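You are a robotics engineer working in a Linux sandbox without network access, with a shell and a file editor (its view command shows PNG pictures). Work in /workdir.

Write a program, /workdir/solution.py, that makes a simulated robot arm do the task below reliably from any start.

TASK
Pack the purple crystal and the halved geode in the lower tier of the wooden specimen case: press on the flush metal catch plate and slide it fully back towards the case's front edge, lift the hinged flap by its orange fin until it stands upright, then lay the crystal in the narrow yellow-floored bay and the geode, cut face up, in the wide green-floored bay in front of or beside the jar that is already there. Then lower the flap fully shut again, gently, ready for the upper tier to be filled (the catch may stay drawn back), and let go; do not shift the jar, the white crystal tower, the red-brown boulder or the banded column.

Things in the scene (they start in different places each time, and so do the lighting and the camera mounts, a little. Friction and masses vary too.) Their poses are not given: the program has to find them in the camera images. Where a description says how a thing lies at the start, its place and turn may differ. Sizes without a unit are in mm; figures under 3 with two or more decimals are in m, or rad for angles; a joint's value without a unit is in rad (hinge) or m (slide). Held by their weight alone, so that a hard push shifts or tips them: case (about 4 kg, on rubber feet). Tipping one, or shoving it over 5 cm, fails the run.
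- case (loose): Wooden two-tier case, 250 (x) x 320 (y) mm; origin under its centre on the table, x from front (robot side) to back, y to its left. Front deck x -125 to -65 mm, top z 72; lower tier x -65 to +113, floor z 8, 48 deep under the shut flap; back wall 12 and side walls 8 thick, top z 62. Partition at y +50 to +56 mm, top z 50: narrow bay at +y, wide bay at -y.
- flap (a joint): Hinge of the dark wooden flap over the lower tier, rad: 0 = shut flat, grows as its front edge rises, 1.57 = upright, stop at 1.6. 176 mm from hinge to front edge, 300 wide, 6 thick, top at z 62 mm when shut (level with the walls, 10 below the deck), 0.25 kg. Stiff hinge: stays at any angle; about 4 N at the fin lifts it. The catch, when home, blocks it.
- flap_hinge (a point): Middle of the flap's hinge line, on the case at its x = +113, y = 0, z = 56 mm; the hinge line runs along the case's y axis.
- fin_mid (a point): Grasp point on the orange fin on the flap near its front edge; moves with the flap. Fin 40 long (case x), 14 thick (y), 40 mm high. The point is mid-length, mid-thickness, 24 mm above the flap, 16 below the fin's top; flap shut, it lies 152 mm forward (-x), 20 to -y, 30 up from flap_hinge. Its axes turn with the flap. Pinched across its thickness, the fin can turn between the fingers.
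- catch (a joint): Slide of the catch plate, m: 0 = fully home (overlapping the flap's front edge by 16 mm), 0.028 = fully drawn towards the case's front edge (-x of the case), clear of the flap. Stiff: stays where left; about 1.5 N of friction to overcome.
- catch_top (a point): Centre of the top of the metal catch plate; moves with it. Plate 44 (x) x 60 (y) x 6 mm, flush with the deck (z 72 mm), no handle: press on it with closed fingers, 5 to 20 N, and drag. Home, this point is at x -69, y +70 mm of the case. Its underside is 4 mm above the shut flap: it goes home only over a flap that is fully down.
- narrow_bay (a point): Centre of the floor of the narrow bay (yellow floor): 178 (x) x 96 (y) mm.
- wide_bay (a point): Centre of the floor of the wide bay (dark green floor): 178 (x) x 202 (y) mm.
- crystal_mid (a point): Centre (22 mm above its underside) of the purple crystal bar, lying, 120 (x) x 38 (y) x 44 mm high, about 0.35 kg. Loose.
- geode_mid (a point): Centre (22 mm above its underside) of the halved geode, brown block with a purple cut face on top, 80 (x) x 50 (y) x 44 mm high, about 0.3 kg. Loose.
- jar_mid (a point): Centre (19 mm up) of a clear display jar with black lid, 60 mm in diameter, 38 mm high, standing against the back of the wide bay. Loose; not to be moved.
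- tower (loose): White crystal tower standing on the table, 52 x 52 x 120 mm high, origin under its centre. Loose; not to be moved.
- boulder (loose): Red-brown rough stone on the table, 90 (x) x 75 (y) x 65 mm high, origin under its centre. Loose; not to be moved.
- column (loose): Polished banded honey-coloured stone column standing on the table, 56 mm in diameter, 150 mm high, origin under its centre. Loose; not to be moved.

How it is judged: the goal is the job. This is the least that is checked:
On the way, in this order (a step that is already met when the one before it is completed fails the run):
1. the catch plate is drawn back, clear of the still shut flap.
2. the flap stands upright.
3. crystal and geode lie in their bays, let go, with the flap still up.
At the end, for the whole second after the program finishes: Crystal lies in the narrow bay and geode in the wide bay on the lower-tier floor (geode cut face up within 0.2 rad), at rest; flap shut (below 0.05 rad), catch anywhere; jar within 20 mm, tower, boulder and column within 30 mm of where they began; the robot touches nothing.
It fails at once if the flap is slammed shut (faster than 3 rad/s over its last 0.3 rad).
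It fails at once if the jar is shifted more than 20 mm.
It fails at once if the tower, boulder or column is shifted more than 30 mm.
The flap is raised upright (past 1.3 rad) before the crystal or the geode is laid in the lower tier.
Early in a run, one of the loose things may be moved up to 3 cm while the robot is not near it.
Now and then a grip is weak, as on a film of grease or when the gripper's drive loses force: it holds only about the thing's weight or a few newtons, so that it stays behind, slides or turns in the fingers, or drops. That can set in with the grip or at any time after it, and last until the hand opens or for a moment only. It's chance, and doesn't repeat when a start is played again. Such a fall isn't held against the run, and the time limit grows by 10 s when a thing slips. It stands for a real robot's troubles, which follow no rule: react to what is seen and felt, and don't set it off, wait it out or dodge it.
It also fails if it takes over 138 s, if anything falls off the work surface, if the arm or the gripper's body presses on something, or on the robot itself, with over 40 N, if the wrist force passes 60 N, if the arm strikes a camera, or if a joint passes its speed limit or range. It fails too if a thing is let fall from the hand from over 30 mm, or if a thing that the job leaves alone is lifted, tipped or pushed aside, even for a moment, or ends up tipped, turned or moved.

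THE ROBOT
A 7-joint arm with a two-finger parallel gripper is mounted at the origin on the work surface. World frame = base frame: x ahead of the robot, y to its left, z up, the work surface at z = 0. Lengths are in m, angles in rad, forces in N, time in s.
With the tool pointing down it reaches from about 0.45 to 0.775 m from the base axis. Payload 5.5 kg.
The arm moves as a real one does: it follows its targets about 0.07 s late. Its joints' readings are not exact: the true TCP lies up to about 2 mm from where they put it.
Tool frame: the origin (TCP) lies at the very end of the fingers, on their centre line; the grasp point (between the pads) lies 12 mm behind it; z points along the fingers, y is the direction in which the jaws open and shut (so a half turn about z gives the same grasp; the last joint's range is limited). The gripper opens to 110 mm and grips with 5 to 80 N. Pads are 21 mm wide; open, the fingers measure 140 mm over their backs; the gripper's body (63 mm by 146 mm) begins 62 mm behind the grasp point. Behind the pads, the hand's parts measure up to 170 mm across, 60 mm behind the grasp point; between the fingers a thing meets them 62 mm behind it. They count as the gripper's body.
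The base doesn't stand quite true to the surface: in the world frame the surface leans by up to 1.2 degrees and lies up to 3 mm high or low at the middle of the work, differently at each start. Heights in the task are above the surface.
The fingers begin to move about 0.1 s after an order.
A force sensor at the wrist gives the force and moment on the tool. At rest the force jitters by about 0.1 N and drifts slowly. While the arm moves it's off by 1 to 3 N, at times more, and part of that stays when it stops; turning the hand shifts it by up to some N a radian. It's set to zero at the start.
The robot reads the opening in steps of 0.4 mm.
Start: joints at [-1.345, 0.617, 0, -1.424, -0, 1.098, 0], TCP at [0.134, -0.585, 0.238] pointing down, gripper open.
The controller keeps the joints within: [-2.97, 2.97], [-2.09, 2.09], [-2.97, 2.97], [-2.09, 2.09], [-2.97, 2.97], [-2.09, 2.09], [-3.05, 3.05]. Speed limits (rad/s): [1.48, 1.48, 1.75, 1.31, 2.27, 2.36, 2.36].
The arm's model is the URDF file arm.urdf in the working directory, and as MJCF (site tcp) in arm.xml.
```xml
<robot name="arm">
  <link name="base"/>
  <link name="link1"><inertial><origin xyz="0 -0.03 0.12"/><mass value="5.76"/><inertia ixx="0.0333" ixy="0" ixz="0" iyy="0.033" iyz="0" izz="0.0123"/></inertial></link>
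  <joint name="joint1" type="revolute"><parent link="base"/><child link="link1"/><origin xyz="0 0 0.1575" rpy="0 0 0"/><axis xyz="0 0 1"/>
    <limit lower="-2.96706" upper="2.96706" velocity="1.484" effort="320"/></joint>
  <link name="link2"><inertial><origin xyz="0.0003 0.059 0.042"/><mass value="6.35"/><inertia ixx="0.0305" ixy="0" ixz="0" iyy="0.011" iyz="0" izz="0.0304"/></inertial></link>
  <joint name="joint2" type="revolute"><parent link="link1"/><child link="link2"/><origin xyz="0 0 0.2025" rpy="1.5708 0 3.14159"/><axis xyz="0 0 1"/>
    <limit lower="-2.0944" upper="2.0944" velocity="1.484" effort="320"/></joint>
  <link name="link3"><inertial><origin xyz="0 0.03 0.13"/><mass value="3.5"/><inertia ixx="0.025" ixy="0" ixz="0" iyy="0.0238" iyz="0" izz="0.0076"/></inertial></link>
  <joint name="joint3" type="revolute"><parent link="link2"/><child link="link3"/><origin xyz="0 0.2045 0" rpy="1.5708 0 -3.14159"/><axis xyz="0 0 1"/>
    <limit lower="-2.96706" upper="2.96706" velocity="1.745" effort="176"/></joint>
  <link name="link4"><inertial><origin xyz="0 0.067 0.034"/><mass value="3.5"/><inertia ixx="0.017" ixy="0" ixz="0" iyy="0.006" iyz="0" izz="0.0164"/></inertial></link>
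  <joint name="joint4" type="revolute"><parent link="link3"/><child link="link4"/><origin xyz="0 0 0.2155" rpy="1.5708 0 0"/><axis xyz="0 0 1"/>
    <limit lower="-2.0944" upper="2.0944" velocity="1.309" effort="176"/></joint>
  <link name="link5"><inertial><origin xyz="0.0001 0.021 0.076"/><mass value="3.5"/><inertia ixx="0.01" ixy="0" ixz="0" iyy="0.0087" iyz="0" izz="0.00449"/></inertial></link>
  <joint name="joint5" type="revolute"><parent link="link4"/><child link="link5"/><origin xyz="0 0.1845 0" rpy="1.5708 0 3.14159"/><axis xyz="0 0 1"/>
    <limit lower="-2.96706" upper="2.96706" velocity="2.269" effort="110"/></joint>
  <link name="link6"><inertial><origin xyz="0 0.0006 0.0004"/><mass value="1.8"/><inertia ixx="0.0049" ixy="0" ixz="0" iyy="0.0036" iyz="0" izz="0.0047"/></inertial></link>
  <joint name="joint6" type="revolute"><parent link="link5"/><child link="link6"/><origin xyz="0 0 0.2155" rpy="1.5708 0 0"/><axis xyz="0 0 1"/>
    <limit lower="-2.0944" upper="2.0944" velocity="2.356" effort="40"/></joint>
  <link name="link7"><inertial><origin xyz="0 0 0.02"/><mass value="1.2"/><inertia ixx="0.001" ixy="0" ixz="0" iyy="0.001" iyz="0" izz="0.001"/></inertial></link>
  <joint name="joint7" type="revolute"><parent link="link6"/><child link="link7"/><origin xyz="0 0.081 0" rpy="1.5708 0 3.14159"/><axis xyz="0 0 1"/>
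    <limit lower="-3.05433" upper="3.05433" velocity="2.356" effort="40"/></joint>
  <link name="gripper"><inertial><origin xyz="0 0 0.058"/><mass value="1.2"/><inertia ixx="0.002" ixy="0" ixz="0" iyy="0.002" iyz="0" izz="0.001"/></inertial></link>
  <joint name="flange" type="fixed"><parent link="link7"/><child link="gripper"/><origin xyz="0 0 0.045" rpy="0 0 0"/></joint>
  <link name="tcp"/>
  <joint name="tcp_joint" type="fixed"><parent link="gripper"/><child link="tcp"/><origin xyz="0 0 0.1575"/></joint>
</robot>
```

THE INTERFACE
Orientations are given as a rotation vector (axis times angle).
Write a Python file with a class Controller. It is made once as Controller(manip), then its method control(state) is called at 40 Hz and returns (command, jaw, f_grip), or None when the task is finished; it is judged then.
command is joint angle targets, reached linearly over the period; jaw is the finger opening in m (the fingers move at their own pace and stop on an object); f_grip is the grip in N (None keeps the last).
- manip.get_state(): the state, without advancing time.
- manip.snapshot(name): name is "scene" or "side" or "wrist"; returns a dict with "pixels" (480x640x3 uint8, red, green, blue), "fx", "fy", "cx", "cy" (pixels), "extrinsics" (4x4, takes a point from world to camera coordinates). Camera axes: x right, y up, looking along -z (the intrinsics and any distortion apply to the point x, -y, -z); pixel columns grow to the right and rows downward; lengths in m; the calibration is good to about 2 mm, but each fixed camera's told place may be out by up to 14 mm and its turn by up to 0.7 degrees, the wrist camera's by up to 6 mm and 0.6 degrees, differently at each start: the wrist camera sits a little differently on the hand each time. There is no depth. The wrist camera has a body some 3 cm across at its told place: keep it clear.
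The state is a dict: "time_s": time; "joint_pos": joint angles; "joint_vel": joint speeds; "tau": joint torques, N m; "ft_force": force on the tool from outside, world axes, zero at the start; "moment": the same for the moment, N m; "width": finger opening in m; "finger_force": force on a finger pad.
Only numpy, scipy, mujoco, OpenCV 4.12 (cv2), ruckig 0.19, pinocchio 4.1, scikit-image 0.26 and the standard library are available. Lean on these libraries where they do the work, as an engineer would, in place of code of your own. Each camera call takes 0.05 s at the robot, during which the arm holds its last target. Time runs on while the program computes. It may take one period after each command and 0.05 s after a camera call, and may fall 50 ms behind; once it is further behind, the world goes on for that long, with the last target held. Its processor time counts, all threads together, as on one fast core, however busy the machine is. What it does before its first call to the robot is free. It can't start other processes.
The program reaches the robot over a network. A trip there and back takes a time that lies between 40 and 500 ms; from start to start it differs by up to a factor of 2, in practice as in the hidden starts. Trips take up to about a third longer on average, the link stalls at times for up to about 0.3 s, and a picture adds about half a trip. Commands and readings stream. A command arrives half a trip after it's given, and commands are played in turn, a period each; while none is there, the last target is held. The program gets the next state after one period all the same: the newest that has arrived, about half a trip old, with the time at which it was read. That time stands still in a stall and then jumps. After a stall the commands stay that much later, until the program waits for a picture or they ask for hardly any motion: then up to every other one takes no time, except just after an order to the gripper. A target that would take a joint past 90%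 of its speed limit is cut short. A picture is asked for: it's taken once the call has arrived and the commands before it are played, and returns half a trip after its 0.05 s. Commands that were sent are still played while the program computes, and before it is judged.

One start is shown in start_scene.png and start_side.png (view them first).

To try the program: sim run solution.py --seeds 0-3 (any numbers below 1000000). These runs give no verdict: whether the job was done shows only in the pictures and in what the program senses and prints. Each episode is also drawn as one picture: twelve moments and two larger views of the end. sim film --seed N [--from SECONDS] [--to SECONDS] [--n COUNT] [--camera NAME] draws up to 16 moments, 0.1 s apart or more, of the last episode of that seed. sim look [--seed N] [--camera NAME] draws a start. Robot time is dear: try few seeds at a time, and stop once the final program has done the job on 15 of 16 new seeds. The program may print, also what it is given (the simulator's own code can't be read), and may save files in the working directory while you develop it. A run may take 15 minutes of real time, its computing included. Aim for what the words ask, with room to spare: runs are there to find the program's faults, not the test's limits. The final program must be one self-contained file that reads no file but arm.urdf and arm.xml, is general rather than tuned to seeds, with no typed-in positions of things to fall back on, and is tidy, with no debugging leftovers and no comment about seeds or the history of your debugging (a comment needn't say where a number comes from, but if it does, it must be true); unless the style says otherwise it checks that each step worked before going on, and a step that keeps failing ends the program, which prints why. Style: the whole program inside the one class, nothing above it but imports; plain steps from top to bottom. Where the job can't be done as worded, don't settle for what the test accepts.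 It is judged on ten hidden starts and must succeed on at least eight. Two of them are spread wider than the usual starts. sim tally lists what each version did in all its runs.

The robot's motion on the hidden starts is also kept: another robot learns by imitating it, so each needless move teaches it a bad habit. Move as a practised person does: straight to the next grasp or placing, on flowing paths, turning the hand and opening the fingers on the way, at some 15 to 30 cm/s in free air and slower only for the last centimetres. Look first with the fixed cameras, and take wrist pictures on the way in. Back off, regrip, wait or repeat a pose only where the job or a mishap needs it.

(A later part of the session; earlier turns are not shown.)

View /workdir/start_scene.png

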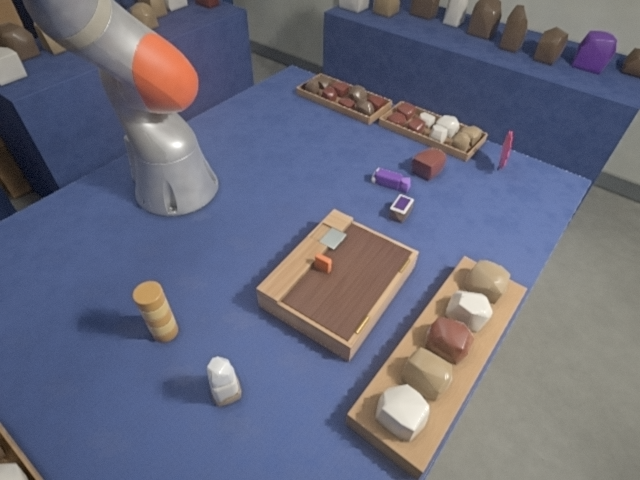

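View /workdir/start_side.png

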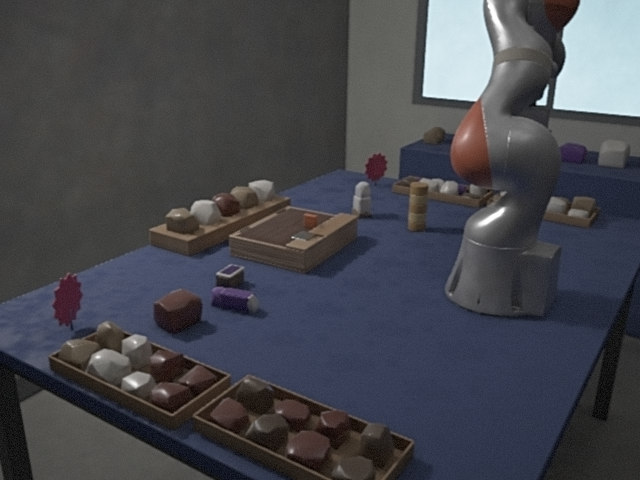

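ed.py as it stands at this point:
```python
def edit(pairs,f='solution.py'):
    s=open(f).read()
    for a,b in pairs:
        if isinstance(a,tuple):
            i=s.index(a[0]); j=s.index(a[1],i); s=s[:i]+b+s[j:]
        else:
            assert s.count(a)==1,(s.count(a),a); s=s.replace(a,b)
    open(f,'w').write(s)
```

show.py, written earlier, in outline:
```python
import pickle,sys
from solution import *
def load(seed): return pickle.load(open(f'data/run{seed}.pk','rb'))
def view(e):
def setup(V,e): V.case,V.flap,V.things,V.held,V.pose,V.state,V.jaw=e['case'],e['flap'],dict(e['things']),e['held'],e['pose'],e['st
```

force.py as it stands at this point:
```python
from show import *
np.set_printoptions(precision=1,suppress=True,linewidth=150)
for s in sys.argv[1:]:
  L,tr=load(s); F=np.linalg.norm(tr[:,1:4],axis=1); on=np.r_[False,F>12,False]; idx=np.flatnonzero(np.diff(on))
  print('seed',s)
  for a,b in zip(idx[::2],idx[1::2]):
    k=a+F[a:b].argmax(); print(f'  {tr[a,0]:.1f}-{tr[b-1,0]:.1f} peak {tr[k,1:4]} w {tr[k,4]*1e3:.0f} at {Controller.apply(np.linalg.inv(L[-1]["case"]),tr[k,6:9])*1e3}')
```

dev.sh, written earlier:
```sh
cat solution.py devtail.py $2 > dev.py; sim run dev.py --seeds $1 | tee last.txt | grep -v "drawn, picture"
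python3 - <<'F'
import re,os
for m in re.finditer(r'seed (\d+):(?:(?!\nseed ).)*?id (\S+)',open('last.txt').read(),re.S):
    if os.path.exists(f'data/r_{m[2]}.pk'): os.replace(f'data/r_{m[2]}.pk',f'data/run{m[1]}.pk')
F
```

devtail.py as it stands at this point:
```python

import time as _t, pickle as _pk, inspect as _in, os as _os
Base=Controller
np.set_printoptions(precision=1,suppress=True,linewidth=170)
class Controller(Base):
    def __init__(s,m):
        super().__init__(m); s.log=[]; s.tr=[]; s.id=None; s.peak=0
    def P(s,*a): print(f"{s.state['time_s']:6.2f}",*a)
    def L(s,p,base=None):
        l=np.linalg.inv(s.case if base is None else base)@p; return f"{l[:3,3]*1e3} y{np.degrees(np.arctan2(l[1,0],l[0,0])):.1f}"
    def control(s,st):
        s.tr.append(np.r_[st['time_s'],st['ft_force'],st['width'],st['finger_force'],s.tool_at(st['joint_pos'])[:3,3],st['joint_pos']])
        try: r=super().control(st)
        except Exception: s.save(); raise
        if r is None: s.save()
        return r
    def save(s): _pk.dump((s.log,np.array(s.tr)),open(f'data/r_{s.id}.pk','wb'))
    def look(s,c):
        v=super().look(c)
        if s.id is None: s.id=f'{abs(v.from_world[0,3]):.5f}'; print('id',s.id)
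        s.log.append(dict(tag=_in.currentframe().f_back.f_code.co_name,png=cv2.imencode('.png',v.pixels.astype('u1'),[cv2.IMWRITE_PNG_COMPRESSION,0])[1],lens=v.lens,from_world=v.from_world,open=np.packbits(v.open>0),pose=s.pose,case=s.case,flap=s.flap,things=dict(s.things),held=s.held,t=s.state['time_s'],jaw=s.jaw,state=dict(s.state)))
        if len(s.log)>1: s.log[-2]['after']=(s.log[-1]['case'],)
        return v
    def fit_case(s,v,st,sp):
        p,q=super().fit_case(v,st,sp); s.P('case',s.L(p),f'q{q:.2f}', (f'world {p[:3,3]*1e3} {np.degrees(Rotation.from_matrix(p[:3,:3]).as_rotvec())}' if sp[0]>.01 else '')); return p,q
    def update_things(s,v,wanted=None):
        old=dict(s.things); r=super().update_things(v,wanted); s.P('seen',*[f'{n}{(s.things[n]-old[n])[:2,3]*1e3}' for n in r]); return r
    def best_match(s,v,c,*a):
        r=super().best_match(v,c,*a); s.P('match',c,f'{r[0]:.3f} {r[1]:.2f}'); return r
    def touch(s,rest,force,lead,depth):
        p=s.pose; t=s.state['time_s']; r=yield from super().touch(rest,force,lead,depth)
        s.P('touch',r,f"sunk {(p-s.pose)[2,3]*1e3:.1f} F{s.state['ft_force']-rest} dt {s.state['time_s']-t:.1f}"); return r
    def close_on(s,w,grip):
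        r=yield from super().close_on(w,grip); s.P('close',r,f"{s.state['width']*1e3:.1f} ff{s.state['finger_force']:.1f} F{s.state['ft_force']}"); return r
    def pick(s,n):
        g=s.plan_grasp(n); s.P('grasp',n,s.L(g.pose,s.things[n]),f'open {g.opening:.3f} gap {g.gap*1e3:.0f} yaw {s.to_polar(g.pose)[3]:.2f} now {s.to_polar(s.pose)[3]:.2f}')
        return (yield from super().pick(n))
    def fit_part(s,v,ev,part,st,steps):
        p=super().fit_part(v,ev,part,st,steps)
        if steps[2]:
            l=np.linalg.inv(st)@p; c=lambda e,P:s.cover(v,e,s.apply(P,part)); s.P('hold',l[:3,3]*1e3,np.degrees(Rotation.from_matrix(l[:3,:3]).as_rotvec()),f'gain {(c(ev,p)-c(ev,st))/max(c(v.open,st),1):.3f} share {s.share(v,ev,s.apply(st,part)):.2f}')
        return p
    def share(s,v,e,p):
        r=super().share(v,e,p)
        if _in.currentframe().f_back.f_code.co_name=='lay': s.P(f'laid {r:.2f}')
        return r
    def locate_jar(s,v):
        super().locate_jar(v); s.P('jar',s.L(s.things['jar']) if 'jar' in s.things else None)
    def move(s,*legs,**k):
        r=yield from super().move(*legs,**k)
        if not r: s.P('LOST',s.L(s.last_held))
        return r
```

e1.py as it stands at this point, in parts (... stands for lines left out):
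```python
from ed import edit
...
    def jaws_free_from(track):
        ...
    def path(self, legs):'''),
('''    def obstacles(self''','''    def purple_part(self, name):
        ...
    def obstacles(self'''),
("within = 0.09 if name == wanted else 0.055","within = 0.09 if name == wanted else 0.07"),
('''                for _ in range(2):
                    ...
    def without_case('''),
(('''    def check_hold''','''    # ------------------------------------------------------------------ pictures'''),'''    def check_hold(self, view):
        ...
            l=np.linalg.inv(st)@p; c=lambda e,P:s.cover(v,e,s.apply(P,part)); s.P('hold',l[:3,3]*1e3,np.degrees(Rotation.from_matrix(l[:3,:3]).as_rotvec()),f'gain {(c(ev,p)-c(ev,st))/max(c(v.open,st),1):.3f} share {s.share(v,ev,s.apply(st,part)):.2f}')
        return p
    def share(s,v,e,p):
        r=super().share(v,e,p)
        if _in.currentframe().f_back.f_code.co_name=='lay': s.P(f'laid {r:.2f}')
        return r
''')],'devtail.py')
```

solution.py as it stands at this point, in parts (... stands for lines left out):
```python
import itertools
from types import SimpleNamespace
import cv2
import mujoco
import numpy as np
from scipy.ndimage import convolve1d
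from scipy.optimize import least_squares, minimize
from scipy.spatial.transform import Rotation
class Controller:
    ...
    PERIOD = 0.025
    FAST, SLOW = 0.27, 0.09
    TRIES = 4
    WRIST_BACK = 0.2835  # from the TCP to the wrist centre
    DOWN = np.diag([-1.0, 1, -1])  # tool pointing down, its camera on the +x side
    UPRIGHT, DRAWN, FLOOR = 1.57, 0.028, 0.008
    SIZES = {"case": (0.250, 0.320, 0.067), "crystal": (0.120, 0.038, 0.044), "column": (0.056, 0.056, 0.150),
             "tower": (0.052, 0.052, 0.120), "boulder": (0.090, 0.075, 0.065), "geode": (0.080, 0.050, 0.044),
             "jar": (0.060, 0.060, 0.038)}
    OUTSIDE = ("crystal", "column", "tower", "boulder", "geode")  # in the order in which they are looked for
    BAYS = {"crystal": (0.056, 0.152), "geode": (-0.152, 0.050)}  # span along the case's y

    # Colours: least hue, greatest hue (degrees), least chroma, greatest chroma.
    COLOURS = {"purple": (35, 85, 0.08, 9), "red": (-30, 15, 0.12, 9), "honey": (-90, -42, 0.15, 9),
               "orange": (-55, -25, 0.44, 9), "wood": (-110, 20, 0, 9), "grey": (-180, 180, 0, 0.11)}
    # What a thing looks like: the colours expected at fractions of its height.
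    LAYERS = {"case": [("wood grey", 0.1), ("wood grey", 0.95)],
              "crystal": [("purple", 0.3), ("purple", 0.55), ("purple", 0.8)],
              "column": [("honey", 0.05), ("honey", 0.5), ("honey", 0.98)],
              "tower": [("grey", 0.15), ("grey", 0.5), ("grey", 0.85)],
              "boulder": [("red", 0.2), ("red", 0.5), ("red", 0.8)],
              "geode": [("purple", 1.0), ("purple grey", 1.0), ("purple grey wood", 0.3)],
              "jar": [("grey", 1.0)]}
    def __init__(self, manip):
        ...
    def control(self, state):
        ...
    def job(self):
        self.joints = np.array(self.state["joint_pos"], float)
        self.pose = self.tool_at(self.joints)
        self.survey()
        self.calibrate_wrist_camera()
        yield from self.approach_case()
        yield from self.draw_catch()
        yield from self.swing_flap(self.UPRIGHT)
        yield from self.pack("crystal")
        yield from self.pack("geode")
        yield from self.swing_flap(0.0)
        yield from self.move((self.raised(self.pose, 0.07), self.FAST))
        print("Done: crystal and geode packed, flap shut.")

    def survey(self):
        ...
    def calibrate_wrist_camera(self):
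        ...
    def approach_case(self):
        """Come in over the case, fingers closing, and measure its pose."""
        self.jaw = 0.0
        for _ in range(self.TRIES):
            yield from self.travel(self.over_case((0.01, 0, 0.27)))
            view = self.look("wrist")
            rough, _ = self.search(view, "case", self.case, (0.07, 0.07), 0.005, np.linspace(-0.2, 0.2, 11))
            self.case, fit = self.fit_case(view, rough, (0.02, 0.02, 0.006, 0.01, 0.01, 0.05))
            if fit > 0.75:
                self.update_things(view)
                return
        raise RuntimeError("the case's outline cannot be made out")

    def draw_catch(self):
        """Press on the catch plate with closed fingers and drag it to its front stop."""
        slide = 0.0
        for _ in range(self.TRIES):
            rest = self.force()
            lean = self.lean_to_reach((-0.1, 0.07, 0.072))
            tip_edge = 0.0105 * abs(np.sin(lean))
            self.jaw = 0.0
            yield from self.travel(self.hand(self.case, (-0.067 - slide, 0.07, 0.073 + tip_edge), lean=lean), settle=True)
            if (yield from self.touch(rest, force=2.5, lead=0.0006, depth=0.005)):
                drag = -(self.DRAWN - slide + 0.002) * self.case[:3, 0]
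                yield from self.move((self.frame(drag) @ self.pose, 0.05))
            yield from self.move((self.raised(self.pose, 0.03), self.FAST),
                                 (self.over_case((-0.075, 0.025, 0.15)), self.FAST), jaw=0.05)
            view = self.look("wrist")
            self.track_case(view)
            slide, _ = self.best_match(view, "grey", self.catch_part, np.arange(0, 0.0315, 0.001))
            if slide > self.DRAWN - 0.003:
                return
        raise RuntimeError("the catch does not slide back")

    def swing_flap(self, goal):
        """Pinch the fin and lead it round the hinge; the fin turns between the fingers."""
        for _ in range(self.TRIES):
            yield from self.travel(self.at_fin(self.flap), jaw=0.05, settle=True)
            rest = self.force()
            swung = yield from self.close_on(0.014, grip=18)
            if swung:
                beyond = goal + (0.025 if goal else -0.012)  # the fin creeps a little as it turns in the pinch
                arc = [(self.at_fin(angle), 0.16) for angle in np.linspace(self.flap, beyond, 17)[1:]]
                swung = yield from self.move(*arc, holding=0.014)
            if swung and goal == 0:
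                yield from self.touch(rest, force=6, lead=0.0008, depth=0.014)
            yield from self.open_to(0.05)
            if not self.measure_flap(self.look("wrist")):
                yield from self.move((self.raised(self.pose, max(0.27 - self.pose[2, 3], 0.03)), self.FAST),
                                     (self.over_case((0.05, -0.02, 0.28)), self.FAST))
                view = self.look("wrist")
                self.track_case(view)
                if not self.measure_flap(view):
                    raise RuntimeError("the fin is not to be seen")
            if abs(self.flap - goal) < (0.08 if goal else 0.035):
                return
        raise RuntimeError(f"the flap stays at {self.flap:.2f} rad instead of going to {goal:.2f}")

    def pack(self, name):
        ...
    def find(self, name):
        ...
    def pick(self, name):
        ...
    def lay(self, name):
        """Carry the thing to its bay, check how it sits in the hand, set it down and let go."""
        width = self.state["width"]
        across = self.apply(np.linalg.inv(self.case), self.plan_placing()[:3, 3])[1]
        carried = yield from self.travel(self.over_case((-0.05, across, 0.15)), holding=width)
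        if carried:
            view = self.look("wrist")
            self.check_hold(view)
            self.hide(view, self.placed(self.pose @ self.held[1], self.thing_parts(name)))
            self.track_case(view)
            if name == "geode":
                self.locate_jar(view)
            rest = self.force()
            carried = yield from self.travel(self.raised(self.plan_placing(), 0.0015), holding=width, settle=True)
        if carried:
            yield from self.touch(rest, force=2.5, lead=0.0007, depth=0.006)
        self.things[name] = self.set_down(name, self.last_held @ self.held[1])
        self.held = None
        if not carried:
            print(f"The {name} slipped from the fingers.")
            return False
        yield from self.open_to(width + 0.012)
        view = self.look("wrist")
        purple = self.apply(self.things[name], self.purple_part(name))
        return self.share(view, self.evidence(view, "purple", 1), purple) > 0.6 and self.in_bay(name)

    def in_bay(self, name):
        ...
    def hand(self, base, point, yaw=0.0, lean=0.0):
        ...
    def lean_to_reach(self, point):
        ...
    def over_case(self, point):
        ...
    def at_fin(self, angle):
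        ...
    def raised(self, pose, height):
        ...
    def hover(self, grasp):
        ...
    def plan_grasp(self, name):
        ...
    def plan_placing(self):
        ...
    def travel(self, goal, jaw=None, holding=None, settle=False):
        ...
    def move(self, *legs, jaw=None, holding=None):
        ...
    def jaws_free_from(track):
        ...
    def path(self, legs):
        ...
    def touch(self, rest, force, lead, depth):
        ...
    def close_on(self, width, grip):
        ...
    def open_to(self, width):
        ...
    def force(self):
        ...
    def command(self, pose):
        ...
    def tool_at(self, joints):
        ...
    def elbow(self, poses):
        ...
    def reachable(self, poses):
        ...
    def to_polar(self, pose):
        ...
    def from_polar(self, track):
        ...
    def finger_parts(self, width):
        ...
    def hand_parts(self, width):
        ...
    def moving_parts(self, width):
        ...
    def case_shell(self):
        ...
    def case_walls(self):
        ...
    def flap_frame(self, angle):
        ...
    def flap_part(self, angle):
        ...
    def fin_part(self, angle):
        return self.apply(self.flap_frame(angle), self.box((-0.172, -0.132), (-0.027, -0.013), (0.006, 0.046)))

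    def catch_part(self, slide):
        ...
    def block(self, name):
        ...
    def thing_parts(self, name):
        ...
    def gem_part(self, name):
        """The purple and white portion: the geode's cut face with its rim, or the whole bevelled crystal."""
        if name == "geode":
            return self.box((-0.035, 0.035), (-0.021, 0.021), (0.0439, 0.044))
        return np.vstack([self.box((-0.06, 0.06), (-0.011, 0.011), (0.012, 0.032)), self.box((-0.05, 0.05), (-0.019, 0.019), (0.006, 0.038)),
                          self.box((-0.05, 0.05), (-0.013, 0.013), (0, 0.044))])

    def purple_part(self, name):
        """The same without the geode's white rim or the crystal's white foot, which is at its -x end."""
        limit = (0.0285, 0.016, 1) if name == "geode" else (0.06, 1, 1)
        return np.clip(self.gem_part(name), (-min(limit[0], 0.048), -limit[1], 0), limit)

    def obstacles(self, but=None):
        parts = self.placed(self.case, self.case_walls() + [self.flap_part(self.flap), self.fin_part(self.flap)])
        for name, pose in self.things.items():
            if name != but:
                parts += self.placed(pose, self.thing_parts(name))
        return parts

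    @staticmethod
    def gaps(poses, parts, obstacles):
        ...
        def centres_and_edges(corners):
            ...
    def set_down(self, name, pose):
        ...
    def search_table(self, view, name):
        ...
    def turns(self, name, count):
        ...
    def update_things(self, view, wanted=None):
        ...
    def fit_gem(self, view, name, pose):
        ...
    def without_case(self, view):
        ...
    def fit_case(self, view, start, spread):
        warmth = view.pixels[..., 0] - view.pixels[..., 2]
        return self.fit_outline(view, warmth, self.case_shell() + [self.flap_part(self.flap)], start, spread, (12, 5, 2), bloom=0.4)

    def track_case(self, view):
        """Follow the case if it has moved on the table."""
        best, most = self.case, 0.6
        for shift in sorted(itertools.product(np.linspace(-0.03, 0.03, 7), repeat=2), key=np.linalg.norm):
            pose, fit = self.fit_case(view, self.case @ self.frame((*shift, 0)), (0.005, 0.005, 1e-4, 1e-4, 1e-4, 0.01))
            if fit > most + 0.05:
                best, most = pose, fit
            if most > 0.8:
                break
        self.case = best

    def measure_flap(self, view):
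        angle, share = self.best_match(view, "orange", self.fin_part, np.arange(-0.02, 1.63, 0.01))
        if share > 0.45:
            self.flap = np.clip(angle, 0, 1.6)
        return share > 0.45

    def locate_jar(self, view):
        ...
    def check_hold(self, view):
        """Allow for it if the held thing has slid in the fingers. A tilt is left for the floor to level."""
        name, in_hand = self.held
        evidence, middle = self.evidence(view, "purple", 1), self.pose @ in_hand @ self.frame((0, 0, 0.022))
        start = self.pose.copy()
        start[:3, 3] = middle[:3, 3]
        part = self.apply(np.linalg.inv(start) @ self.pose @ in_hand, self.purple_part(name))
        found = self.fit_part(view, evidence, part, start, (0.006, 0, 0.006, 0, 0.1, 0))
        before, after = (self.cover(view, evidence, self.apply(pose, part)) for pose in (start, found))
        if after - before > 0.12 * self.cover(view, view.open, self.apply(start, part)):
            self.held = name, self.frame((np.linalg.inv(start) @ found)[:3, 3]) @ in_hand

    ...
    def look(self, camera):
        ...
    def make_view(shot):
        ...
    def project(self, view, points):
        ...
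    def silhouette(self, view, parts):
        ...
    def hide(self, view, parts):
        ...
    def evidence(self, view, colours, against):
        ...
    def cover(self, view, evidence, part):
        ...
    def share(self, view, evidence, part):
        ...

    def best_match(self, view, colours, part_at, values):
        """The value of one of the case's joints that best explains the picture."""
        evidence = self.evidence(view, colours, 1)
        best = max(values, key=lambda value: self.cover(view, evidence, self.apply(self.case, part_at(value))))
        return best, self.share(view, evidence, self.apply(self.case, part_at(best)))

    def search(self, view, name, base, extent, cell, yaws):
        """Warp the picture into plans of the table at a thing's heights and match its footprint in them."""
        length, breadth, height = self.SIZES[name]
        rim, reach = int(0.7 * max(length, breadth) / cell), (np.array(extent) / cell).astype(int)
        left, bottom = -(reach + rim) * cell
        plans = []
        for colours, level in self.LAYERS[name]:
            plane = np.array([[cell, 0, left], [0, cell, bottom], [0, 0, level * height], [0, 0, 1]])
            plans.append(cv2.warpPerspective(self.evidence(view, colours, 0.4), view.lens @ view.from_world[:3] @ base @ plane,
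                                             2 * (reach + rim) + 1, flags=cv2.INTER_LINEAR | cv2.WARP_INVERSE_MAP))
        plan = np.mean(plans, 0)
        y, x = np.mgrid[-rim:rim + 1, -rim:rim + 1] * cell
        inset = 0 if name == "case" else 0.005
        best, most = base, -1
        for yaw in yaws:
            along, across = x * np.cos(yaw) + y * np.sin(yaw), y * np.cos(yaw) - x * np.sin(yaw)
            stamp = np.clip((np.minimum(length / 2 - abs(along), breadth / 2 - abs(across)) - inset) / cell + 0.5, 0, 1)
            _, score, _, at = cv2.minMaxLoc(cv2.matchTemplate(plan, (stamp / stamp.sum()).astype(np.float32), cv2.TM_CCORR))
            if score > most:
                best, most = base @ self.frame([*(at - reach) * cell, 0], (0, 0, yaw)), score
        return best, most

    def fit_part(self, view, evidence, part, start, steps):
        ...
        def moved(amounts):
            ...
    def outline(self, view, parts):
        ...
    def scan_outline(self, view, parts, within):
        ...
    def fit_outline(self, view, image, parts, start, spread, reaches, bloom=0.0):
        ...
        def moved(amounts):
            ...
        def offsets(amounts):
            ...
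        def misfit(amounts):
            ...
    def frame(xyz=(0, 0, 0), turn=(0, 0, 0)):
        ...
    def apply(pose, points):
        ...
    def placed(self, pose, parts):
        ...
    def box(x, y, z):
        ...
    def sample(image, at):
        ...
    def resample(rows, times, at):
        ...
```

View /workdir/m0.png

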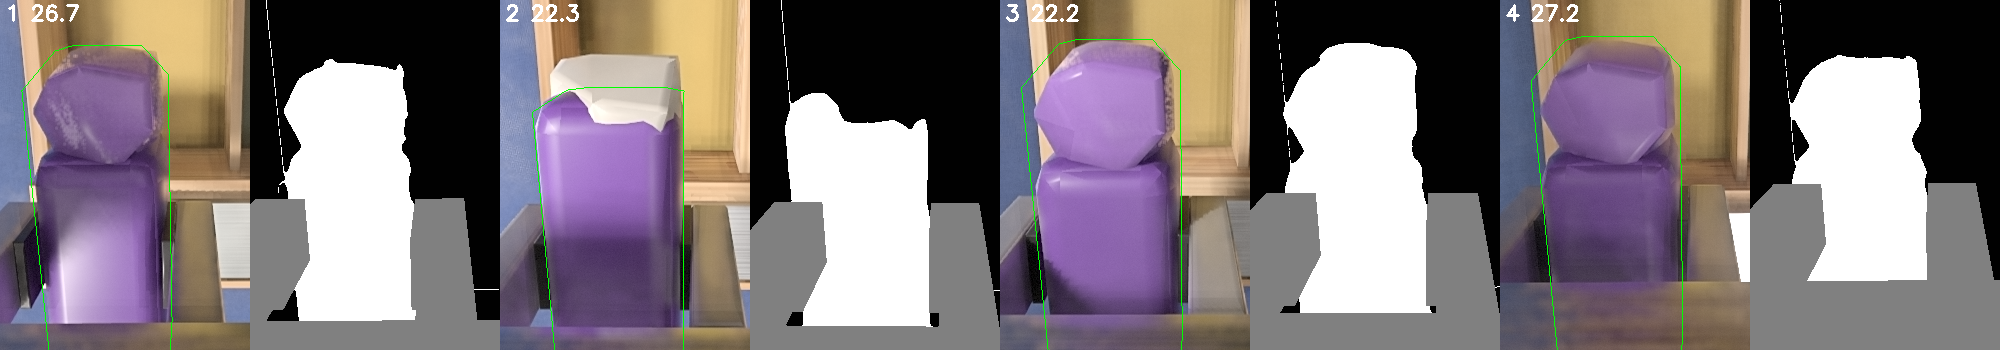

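```bash
cd /workdir; cat > e2.py <<'E'
from ed import edit
edit([
("close_on(0.014, grip=18)","close_on(0.014, grip=13)"),
("beyond = goal + (0.025 if goal else -0.012)  # the fin creeps a little as it turns in the pinch","beyond = goal + (goal - self.flap) * (0.035 if goal else 0.018)  # the fin creeps as it turns in the pinch"),
("force=6, lead=0.0008,","force=6, lead=0.0012,"),
('''                view = self.look("wrist")
                self.track_case(view)
                if not self.measure_flap(view):
''','''                if not self.measure_flap(self.look("wrist")):
'''),
("< (0.08 if goal else 0.035)","< (0.09 if goal else 0.04)"),
("self.over_case((-0.05, across, 0.15))","self.over_case((-0.06, across, 0.16))"),
(('''    def purple_part''','''    def obstacles'''),'''    def purple_part(self, name):
        """The same without the geode's white rim or the crystal's white foot, which is at its -x end."""
        if name == "geode":
            return self.box((-0.0285, 0.0285), (-0.016, 0.016), (0.0439, 0.044))
        return np.vstack([self.box((-0.044, 0.057), (-0.011, 0.011), (0.012, 0.032)), self.box((-0.044, 0.045), (-0.017, 0.017), (0.006, 0.038)),
                          self.box((-0.044, 0.045), (-0.012, 0.012), (0, 0.044))])

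'''),
("self.case_shell() + [self.flap_part(self.flap)], start","self.case_shell(), start"),
('''        best, most = self.case, 0.6
''','''        if self.flap > 0.1:
            self.hide(view, self.placed(self.case, [np.vstack([self.flap_part(self.flap + more) for more in (-0.1, 0.1)])]))
        best, most = self.case, 0.7
'''),
(('''    def measure_flap''','''    def locate_jar'''),'''    def measure_catch(self, view):
        """How far the grey plate has slid."""
        return self.best_match(view, self.evidence(view, "grey", 1), self.catch_part, np.arange(0, 0.0315, 0.001))[0]

    def measure_flap(self, view):
        """Update the flap's angle from the fin, which is redder than all around it; False if it is not in sight."""
        redness = view.pixels[..., 0] - view.pixels[..., 1]
        evidence = np.clip(redness - cv2.blur(redness, (151, 151)) - 10, -15, 15) * view.open
        angle, match = self.best_match(view, evidence, self.fin_part, np.arange(-0.01, 1.63, 0.01))
        if match > 6:
            self.flap = np.clip(angle, 0, 1.6)
        return match > 6

'''),
('''slide, _ = self.best_match(view, "grey", self.catch_part, np.arange(0, 0.0315, 0.001))''','slide = self.measure_catch(view)'),
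(('''    def share(''','''    def search('''),'''    def average(self, view, evidence, part):
        """Mean of the evidence over a part's visible pixels; small if hardly any are visible."""
        return self.cover(view, evidence, part) / max(self.cover(view, view.open, part), 600)

    def best_match(self, view, evidence, part_at, values):
        """The value of one of the case's joints that best explains the picture, and how well it does."""
        best = max(values, key=lambda value: self.cover(view, evidence, self.apply(self.case, part_at(value))))
        return best, self.average(view, evidence, self.apply(self.case, part_at(best)))

'''),
('self.share(view, self.evidence(view, "purple", 1), purple)','self.average(view, self.evidence(view, "purple", 0), purple)'),
('''               "orange": (-55, -25, 0.44, 9), "wood"''','''               "wood"'''),
("self.box((-0.172, -0.132), (-0.027, -0.013), (0.006, 0.046))","self.box((-0.171, -0.133), (-0.0265, -0.0135), (0.006, 0.045))"),
])
edit([("def share(s,v,e,p):\n        r=super().share","def average(s,v,e,p):\n        r=super().average"),("s.share(v,ev","s.average(v,ev"),("s.P('match',c,","s.P('match',")],'devtail.py')
E
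python3 e2.py; cat > t11.py <<'E'
from show import *
np.set_printoptions(precision=1,suppress=True,linewidth=150)
class C(Controller):
    def best_match(s,*a):
        r=super().best_match(*a); print(f'   match {r[0]:.3f} {r[1]:.2f}',end=''); return r
    def fit_part(s,v,ev,part,st,steps):
        p=super().fit_part(v,ev,part,st,steps)
        l=np.linalg.inv(st)@p; c=lambda e,P:s.cover(v,e,s.apply(P,part)); print('   hold',l[:3,3]*1e3,f'{np.degrees(l[0,2]):.0f} gain {(c(ev,p)-c(ev,st))/max(c(v.open,st),1):.3f}',end=''); return p
V=C(None)
for s in sys.argv[1:]:
  L,tr=load(s); print(s,end='')
  for e in L:
    v=view(e); setup(V,e)
    if e['tag']=='swing_flap': V.measure_flap(v)
    if e['tag']=='lay' and e['held']: V.check_hold(v)
  print()
E
python3 t11.py 0 14 1 2 3 4
```

```text
0   match 1.510 10.25   hold [-7.5  0.   8.2] -3 gain 0.095   hold [0.8 0.  2. ] 1 gain 0.032   match -0.010 9.49
14   match 1.520 10.82   hold [ 4.   0.  -7.8] 9 gain 0.038   hold [1.1 0.  1.9] 0 gain 0.018   match -0.010 12.17
1   match 1.550 6.73   hold [ 2.2  0.  -1.9] 6 gain 0.032   hold [ 2.1  0.  -1.1] 2 gain 0.041   match 0.010 11.40
2   match 1.550 12.51   hold [  0.8  -0.  -15. ] 16 gain 0.055   hold [ 1.5 -0.  -1.3] 2 gain 0.027   match -0.010 11.02
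3   match 1.550 8.72   hold [-0.3  0.   4.2] -3 gain 0.007   hold [ 1.  -0.   1.8] -0 gain 0.024   match -0.010 10.64
4   match 1.550 13.18   match 1.620 14.30   match 1.610 13.27   hold [ 3.  -0.  -3.6] 4 gain 0.042   hold [ 1.9 -0.  -0.6] 1 gain 0.064   match 0.000 6.08
```

```bash
cd /workdir; cat > e3.py <<'E'
from ed import edit
edit([
(('''            if not self.measure_flap(self.look("wrist")):
                yield from self.move''','''            if abs(self.flap - goal)'''),'''            if not (swung and self.measure_flap(self.look("wrist"), goal - 0.3, goal + 0.3)):
                yield from self.move((self.raised(self.pose, max(0.26 - self.pose[2, 3], 0.03)), self.FAST),
                                     (self.over_case((0.04, -0.02, 0.28)), self.FAST))
                if not self.measure_flap(self.look("wrist"), 0, 1.6):
                    raise RuntimeError("the fin is not to be seen")
'''),
("def measure_flap(self, view):","def measure_flap(self, view, least, most):"),
("np.arange(-0.01, 1.63, 0.01))","np.arange(max(least, 0), min(most, 1.6) + 0.005, 0.01))"),
("""        if match > 6:
            self.flap = np.clip(angle, 0, 1.6)
        return match > 6""","""        if match > 2:
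            self.flap = angle
        return match > 2"""),
("            self.held = name, self.frame((np.linalg.inv(start) @ found)[:3, 3]) @ in_hand","            slide = np.clip((np.linalg.inv(start) @ found)[:3, 3], (-0.03, 0, 0), (0.03, 0, 0.025))\n            self.held = name, self.frame(slide) @ in_hand"),
("lead=0.0007, depth=0.006","lead=0.0007, depth=0.008"),
])
E
python3 e3.py;  bash dev.sh 5-12 && python3 force.py 5 6 7 8 9 10 11 12
```

```text
seed 5: stopped at 40.08 s: the arm or the gripper's body pressed on something with over 40 N (gripper body/arm wrist3 on geode_c0) (40.08 s, 0.69 s of it while the program computed)
  peaks (forces smoothed over 0.04 s; joint_speed as a share of its limit): {'wrist_N': 54.82, 'joint_speed': 0.51}
  printed:
    id 0.43673
      4.95 case [ 8.1  8.3 -0.5] y-0.5 q1.00 world [548.6  97.8  -0.5] [ 1.  -0.1 -4. ]
      4.95 seen boulder[ 12.  -33.1]
      8.73 touch True sunk 1.7 F[-1.1 -0.1  5.4] dt 1.5
     10.54 case [-0.7 -0.9  0. ] y0.1 q1.00 
     10.54 match 0.028 0.98
     13.01 close True 14.0 ff13.0 F[-0.3 -0.1  0.1]
     15.21 match 1.570 12.87
     19.14 seen crystal[ 9.  -6.5]
     19.14 grasp crystal [ 0.  0. 12.] y-180.0 open 0.064 gap 122 yaw 1.08 now 1.14
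     22.06 close True 37.9 ff18.1 F[-1.5  2.2  1.2]
     25.12 hold [ 2.1  0.  -0.5] [-0.   4.6  0. ] gain 0.034 share 0.83
     25.12 case [-0.3 -0.2  0. ] y-0.0 q1.00 
     29.04 touch True sunk 2.7 F[-1.2 -0.1  5.5] dt 1.9
     29.25 laid 0.88
     31.92 seen column[ 27.  -42.1] geode[6.4 9.4]
     31.92 grasp geode [-0. -0. 12.] y180.0 open 0.076 gap 51 yaw 0.35 now 0.38
     34.90 close True 49.8 ff17.9 F[ 0.2 -0.7  0.3]
     37.10 hold [1.4 0.  1.5] [-0.  -0.6  0. ] gain 0.036 share 0.91
     37.10 case [ 0.8  0.2 -0. ] y0.0 q1.00 
     37.10 jar [ 60. -66.   8.] y-0.0
     39.49 touch True sunk 0.0 F[-1.8 -2.5 37.7] dt 0.4
seed 6: ran (44.11 s, 0.84 s of it while the program computed)
  peaks (forces smoothed over 0.04 s; joint_speed as a share of its limit): {'wrist_N': 23.4, 'joint_speed': 0.69}
  printed:
    id 0.43661
      4.28 case [ 5.6 -5.2  0.2] y-2.3 q1.00 world [575.6 -45.2   0.2] [ 0.1  1.  -2.3]
      4.28 seen crystal[ 9.4 -3.7]
      7.38 touch True sunk 1.5 F[-0.   0.2  2.9] dt 1.0
      9.18 case [ 0.1 -0.4 -0. ] y0.0 q1.00 
      9.18 match 0.028 0.98
     11.43 close True 14.0 ff12.9 F[-0.4  8.1  0.4]
     13.63 match 1.570 12.81
     16.74 seen crystal[-18.3 -12.8] boulder[ 12. -39.] geode[-2.  -2.7]
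     16.74 grasp crystal [ 0.  0. 12.] y-0.0 open 0.064 gap 14 yaw -0.42 now -0.41
     19.51 close True 37.9 ff18.0 F[-0.6  0.1  0.3]
     20.96 hold [  0.8  -0.  -10.6] [ 0.  12.1 -0. ] gain 0.049 share 0.86
     20.96 case [-0.5 -0.1  0. ] y0.0 q1.00 
     23.90 touch True sunk 2.0 F[-0.8 -0.8  4.5] dt 1.0
     24.14 laid 0.94
     26.42 seen crystal[  3.  -20.2] geode[1.6 1.7]
     26.42 grasp geode [ 0.  0. 12.] y-0.0 open 0.076 gap 60 yaw 1.45 now 1.44
     29.11 close True 49.8 ff17.9 F[-0.7 -1.   0.1]
     31.30 hold [2.  0.  0.3] [-0.   1.5  0. ] gain 0.031 share 0.91
     31.30 case [0.9 0.3 0. ] y0.0 q1.00 
     31.30 jar [ 69. -36.   8.] y-0.0
     34.38 touch True sunk 2.6 F[ 0.3 -0.   2.9] dt 1.4
     34.61 laid 0.96
     38.35 close True 14.0 ff12.9 F[-0.6  9.2  1. ]
     41.12 touch True sunk 2.0 F[-0.  -1.1  6.5] dt 0.8
     41.36 match 0.000 11.66
    Done: crystal and geode packed, flap shut.
seed 7: ran (43.05 s, 0.72 s of it while the program computed)
  peaks (forces smoothed over 0.04 s; joint_speed as a share of its limit): {'wrist_N': 24.53, 'joint_speed': 0.69}
  printed:
    id 0.43716
      4.71 case [ 15.3 -13.8   2.2] y-1.4 q1.00 world [554.5 115.3   2.2] [ 0.7 -0.4 -4.9]
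      4.71 seen crystal[ 11.1 -41.3]
      7.71 touch True sunk 1.3 F[-1.6 -0.6  7.8] dt 0.9
      9.51 case [-0.2 -0.1  0. ] y0.1 q1.00 
      9.51 match 0.028 0.96
     11.64 close True 14.0 ff13.0 F[-0.2  1.  -0.1]
     13.82 match 1.580 10.51
     16.95 seen crystal[0.3 1.5] geode[30.5 -7.8]
     16.95 grasp crystal [ 0.  0. 12.] y180.0 open 0.064 gap 40 yaw 0.96 now 1.00
     19.44 close True 37.9 ff18.0 F[ 0.7  1.5 -2.4]
     21.08 hold [-1.5  0.   2. ] [-0.   1.1 -0. ] gain 0.009 share 0.92
     21.08 case [-0.4 -0.1  0. ] y-0.0 q1.00 
     24.03 touch True sunk 2.6 F[-0.  -1.1  3.8] dt 1.2
     24.23 laid 0.88
     26.13 seen geode[ 0.4 -1. ]
     26.13 grasp geode [-0.  0. 12.] y-0.0 open 0.076 gap 53 yaw -1.62 now -1.61
     28.62 close True 49.8 ff18.0 F[0.6 0.8 0.2]
     30.59 hold [ 1.5  0.  -1.3] [-0.   1.7 -0. ] gain 0.037 share 0.92
     30.59 case [ 0.8  0.2 -0. ] y0.0 q1.00 
     30.59 jar [60. -6.  8.] y0.0
     33.97 touch True sunk 3.6 F[-1.2 -0.1  5.1] dt 1.7
     34.20 laid 0.97
     37.72 close True 14.0 ff13.0 F[-0.2  1.3  0.2]
     40.20 touch True sunk 1.1 F[ 0.4 -0.4  7.5] dt 0.5
     40.42 match 0.000 9.67
    Done: crystal and geode packed, flap shut.
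seed 8: ran (52.33 s, 0.69 s of it while the program computed)
  peaks (forces smoothed over 0.04 s; joint_speed as a share of its limit): {'wrist_N': 24.32, 'joint_speed': 0.69}
  printed:
    id 0.41164
      4.22 case [-11.9  13.3  -1.1] y1.3 q1.00 world [517.4 -77.4  -1.1] [-0.3  0.5  4.8]
      4.22 seen tower[-30.   6.] boulder[-8.4 -1.3]
      8.02 touch True sunk 1.4 F[-0.4  0.4  3.9] dt 1.4
      9.81 case [-0.2 -0.2  0. ] y-0.0 q1.00 
      9.81 match 0.028 0.98
     12.34 close True 14.0 ff13.0 F[0.8 3.3 1.3]
     14.57 match 1.580 9.47
     18.13 seen crystal[-4.9  8.7] geode[-30.4  24.2]
     18.13 grasp crystal [-0. -0. 12.] y-0.0 open 0.064 gap 18 yaw -1.93 now -1.89
     21.13 close True 37.9 ff18.0 F[-0.   0.1  1.1]
     22.17 LOST [ 57.8 478.1  42.8] y101.9
    The crystal slipped from the fingers.
     23.23 seen crystal[-1.   0.7] column[-24.  15.] geode[0.1 1.4]
     23.23 grasp crystal [-0.  0. 12.] y-0.0 open 0.064 gap 38 yaw -1.93 now -1.93
     26.24 close True 37.9 ff18.0 F[-0.1 -0.   0.4]
     28.39 hold [ 0.5  0.  -7.3] [ 0.  12.3 -0. ] gain 0.031 share 0.87
     28.39 case [-0.5 -0.2  0. ] y-0.1 q1.00 
     30.76 touch True sunk 0.4 F[-1.2 -0.3  6.3] dt 0.5
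     30.97 laid 0.93
     33.36 seen geode[ 1.  -4.8]
     33.36 grasp geode [ 0.  0. 12.] y-0.0 open 0.076 gap 100 yaw 1.26 now 1.25
     36.24 close True 50.2 ff17.8 F[1.3 1.5 0.2]
     38.32 hold [ 2.4  0.  -1.3] [ 0.   2.7 -0. ] gain 0.045 share 0.90
     38.32 case [ 0.9  0.3 -0. ] y0.1 q1.00 
     38.32 jar [ 69. -66.   8.] y-0.0
     42.56 touch True sunk 3.1 F[-0.7 -0.   6.1] dt 2.4
     42.78 laid 0.97
     46.68 close True 14.0 ff13.0 F[1.3 0.6 0.2]
     49.12 touch True sunk 1.0 F[1.1 2.4 7.5] dt 0.5
     49.30 match 0.000 11.65
    Done: crystal and geode packed, flap shut.
seed 9: ran (49.13 s, 0.46 s of it while the program computed)
  peaks (forces smoothed over 0.04 s; joint_speed as a share of its limit): {'wrist_N': 26.31, 'joint_speed': 0.69}
  printed:
    id 0.45067
      4.74 case [  7.6 -16.3  -2.2] y-2.4 q1.00 world [549.5  64.7  -2.2] [-0.4  0.9  4.5]
      4.74 seen boulder[ 11.9 -42. ]
      8.79 touch True sunk 1.9 F[-1.5 -0.3  7.3] dt 1.9
     10.53 case [ 0.1 -0.7 -0. ] y0.0 q1.00 
     10.53 match 0.028 0.97
     13.07 close True 14.0 ff13.0 F[-1.3  7.4  0.1]
     15.27 match 1.570 11.38
     18.57 seen crystal[-2.8 10.3] tower[-18.   0.]
     18.57 grasp crystal [-8. -0. 12.] y-180.0 open 0.064 gap 18 yaw 0.14 now 0.26
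     21.52 close True 37.9 ff18.1 F[-2.4 -2.6  0.7]
     24.00 hold [ 2.6  0.  -0.3] [-0.   4.4  0. ] gain 0.036 share 0.84
     24.00 case [-0.7  0.2  0. ] y-0.1 q1.00 
     27.30 touch True sunk 2.0 F[-1.8  0.1  6.6] dt 1.4
     27.52 laid 0.90
     30.07 seen column[32.9 -3. ] geode[  6.  -12.7]
     30.07 grasp geode [-0.  0. 12.] y-0.0 open 0.076 gap 65 yaw -1.48 now -1.47
     33.01 close True 50.2 ff17.9 F[-1.8 -1.3  1.2]
     35.35 hold [3.  0.  1.2] [-0.   4.5 -0. ] gain 0.010 share 0.98
     35.35 case [ 1.3  0.2 -0. ] y0.1 q1.00 
     35.35 jar [66. -3.  8.] y-0.0
     38.77 touch True sunk 1.7 F[-1.2 -0.6  9.6] dt 1.5
     38.98 laid 0.96
     42.96 close True 14.0 ff13.0 F[ 0.1 -8.4  0.5]
     45.88 touch True sunk 1.7 F[ 0.9 -5.9 11.6] dt 1.0
     46.08 match 0.000 9.84
    Done: crystal and geode packed, flap shut.
seed 10: ran (56.38 s, 0.81 s of it while the program computed)
  peaks (forces smoothed over 0.04 s; joint_speed as a share of its limit): {'wrist_N': 22.77, 'joint_speed': 0.69}
  printed:
    id 0.46986
      4.40 case [  3.7 -14.5  -0.3] y0.6 q1.00 world [551.9  -4.8  -0.3] [ 0.3  0.8 -6.3]
      4.40 seen
      7.99 touch True sunk 1.4 F[ 0.  -0.3  3. ] dt 1.3
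      9.76 case [-0.1 -0.5  0. ] y0.0 q1.00 
      9.76 match 0.028 0.98
     12.07 close True 14.0 ff13.0 F[ 0.3  1.8 -0.2]
     14.22 match 1.580 6.14
     18.02 seen crystal[ -9.3 -31. ] column[ -3. -27.] boulder[  1.6 -43.7]
     18.02 grasp crystal [ 0.  0. 12.] y180.0 open 0.064 gap 49 yaw 0.54 now 0.78
     20.73 close True 37.9 ff18.0 F[ 0.8 -0.9 -0. ]
     23.32 hold [ 3.2 -0.  -1.8] [-0.   6.3  0. ] gain 0.052 share 0.81
     23.32 case [-0.5 -0.1  0. ] y-0.0 q1.00 
     26.71 touch True sunk 2.7 F[ 0.1 -0.5  3.9] dt 1.6
     26.96 laid 0.79
     30.43 seen tower[ -9. -12.] geode[-17.2   0.1]
     30.43 grasp geode [ 0. -0. 12.] y90.0 open 0.106 gap 32 yaw -0.03 now 0.01
     33.23 close True 80.0 ff18.0 F[-0.3 -0.7  0.3]
     34.28 LOST [   8.1 -391.8   41.7] y147.0
    The geode slipped from the fingers.
     34.88 seen tower[-3.  3.] geode[-0.6 -1.7]
     34.88 grasp geode [ 0.  0. 12.] y90.0 open 0.106 gap 36 yaw -0.03 now -0.03
     37.66 close True 80.0 ff18.0 F[-1.  -0.9 -0.3]
     38.67 LOST [   7.4 -393.3   34.1] y146.9
    The geode slipped from the fingers.
     39.27 seen tower[0. 0.] geode[-1.3 -1.1]
     39.27 grasp geode [-0.  0. 12.] y90.0 open 0.106 gap 36 yaw -0.03 now -0.03
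     42.01 close True 80.0 ff18.0 F[ 0.3  0.1 -0.1]
     44.43 hold [ 1.9  0.  13.5] [  0. -10.   0.] gain 0.068 share 0.68
     44.43 case [ 1.   0.4 -0. ] y0.0 q1.00 
     44.43 jar [ 63. -99.   8.] y0.0
     46.92 touch True sunk 1.1 F[-1.1 -0.2  4.3] dt 0.7
     47.12 laid 0.75
     50.97 close True 14.0 ff12.9 F[1.3 8.4 1.3]
     53.28 touch True sunk 0.7 F[ 1.6 -3.4 15.1] dt 0.3
     53.50 match 0.000 9.11
    Done: crystal and geode packed, flap shut.
seed 11: ran (43.81 s, 0.51 s of it while the program computed)
  peaks (forces smoothed over 0.04 s; joint_speed as a share of its limit): {'wrist_N': 33.65, 'joint_speed': 0.67}
  printed:
    id 0.39920
      4.10 case [ 7.9 12.  -3.9] y-1.2 q1.00 world [479.3  70.9  -3.9] [-0.7 -0.3 -8.1]
      4.10 seen
      7.03 touch True sunk 1.3 F[-0.9 -0.1  4. ] dt 0.9
      8.84 case [-0.2  0.2  0.1] y-0.0 q1.00 
      8.84 match 0.028 0.95
     10.98 close True 14.0 ff13.0 F[ 0.8  3.2 -1.4]
     13.11 match 1.580 12.51
     16.22 seen crystal[16.9  0.2] geode[ 7.8 25.3]
     16.22 grasp crystal [ 0.  0. 12.] y-0.0 open 0.064 gap 40 yaw 0.90 now 0.88
     18.73 close True 37.9 ff18.0 F[ 0.1  1.3 -1.4]
     20.34 hold [  1.4   0.  -15.3] [ 0.  15.7  0. ] gain 0.071 share 0.80
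     20.34 case [-0.5 -0.2  0. ] y-0.1 q1.00 
     23.69 touch True sunk 3.2 F[ 0.  -0.5  4. ] dt 1.6
     23.91 laid 0.91
     26.11 seen crystal[  2.8 -19.6] column[ 6.  11.9] geode[-1.9 -2.5]
     26.11 grasp geode [-0.  0. 12.] y180.0 open 0.076 gap 69 yaw -0.85 now -0.84
     28.66 close True 49.8 ff18.0 F[-0.5 -0.1  1.1]
     30.82 hold [ 0.9 -0.  -1.5] [-0.   1.9 -0. ] gain 0.019 share 0.96
     30.82 case [0.9 0.1 0. ] y0.1 q1.00 
     30.82 jar [60.  0.  8.] y0.0
     34.52 touch True sunk 4.1 F[-1.1 -0.7  6.4] dt 2.0
     34.75 laid 0.99
     38.30 close True 14.0 ff13.0 F[-0.3 -0.8  0.4]
     40.91 touch True sunk 1.2 F[ 0.8  5.7 10.5] dt 0.6
     41.14 match 0.010 13.15
    Done: crystal and geode packed, flap shut.
seed 12: ran (44.66 s, 0.51 s of it while the program computed)
  peaks (forces smoothed over 0.04 s; joint_speed as a share of its limit): {'wrist_N': 28.35, 'joint_speed': 0.67}
  printed:
    id 0.42721
      4.17 case [-14.6   6.3   0. ] y1.1 q1.00 world [466.3  58.    0. ] [-0.5 -0.6 -5.8]
      4.17 seen
      7.65 touch True sunk 1.9 F[-0.1 -0.1  3. ] dt 1.3
      9.43 case [-0.1 -1.5  0. ] y-0.1 q1.00 
      9.43 match 0.028 0.94
     11.52 close True 14.7 ff13.7 F[ 1.  17.6 -1.5]
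     13.68 match 1.570 12.52
     16.61 seen crystal[27.7  8.6]
     16.61 grasp crystal [ 0.  0. 12.] y-0.0 open 0.064 gap 39 yaw 0.34 now 0.29
     19.14 close True 38.3 ff17.8 F[-0.2 -0.   0.7]
     21.78 hold [ 0.3 -0.  -8.7] [0.  8.8 0. ] gain 0.037 share 0.89
     21.78 case [-0.3 -0.6  0. ] y0.0 q1.00 
     24.78 touch True sunk 2.5 F[-1.5  0.4  8.2] dt 1.3
     25.00 laid 0.94
     26.93 seen crystal[ 3.  -4.6] boulder[-12.8  13. ] geode[-15.7  16.9]
     26.93 grasp geode [-16.  -0.  12.] y-180.0 open 0.076 gap 18 yaw 1.56 now -1.50
     31.20 close True 49.8 ff18.0 F[-1.7 -0.3  0.3]
     33.17 hold [-0.3  0.   1.1] [-0.   1.3 -0. ] gain 0.033 share 0.98
     33.17 case [1.  0.1 0. ] y0.0 q1.00 
     33.17 jar None
     35.17 touch True sunk 0.0 F[ 5.6 -2.4 31.6] dt 0.2
     35.40 laid 0.90
     39.02 close True 15.1 ff12.4 F[ 2.4 21.6 -0.3]
     41.69 touch True sunk 1.2 F[ 1.  -7.5  9.9] dt 0.7
     41.92 match 0.000 10.37
    Done: crystal and geode packed, flap shut.
8 run
Traceback (most recent call last):
  File "/workdir/force.py", line 4, in <module>
    L,tr=load(s); F=np.linalg.norm(tr[:,1:4],axis=1); on=np.r_[False,F>12,False]; idx=np.flatnonzero(np.diff(on))
         ~~~~^^^
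  File "/workdir/show.py", line 3, in load
    def load(seed): return pickle.load(open(f'data/run{seed}.pk','rb'))
                                       ~~~~^^^^^^^^^^^^^^^^^^^^^^^^^^^
FileNotFoundError: [Errno 2] No such file or directory: 'data/run5.pk'
```

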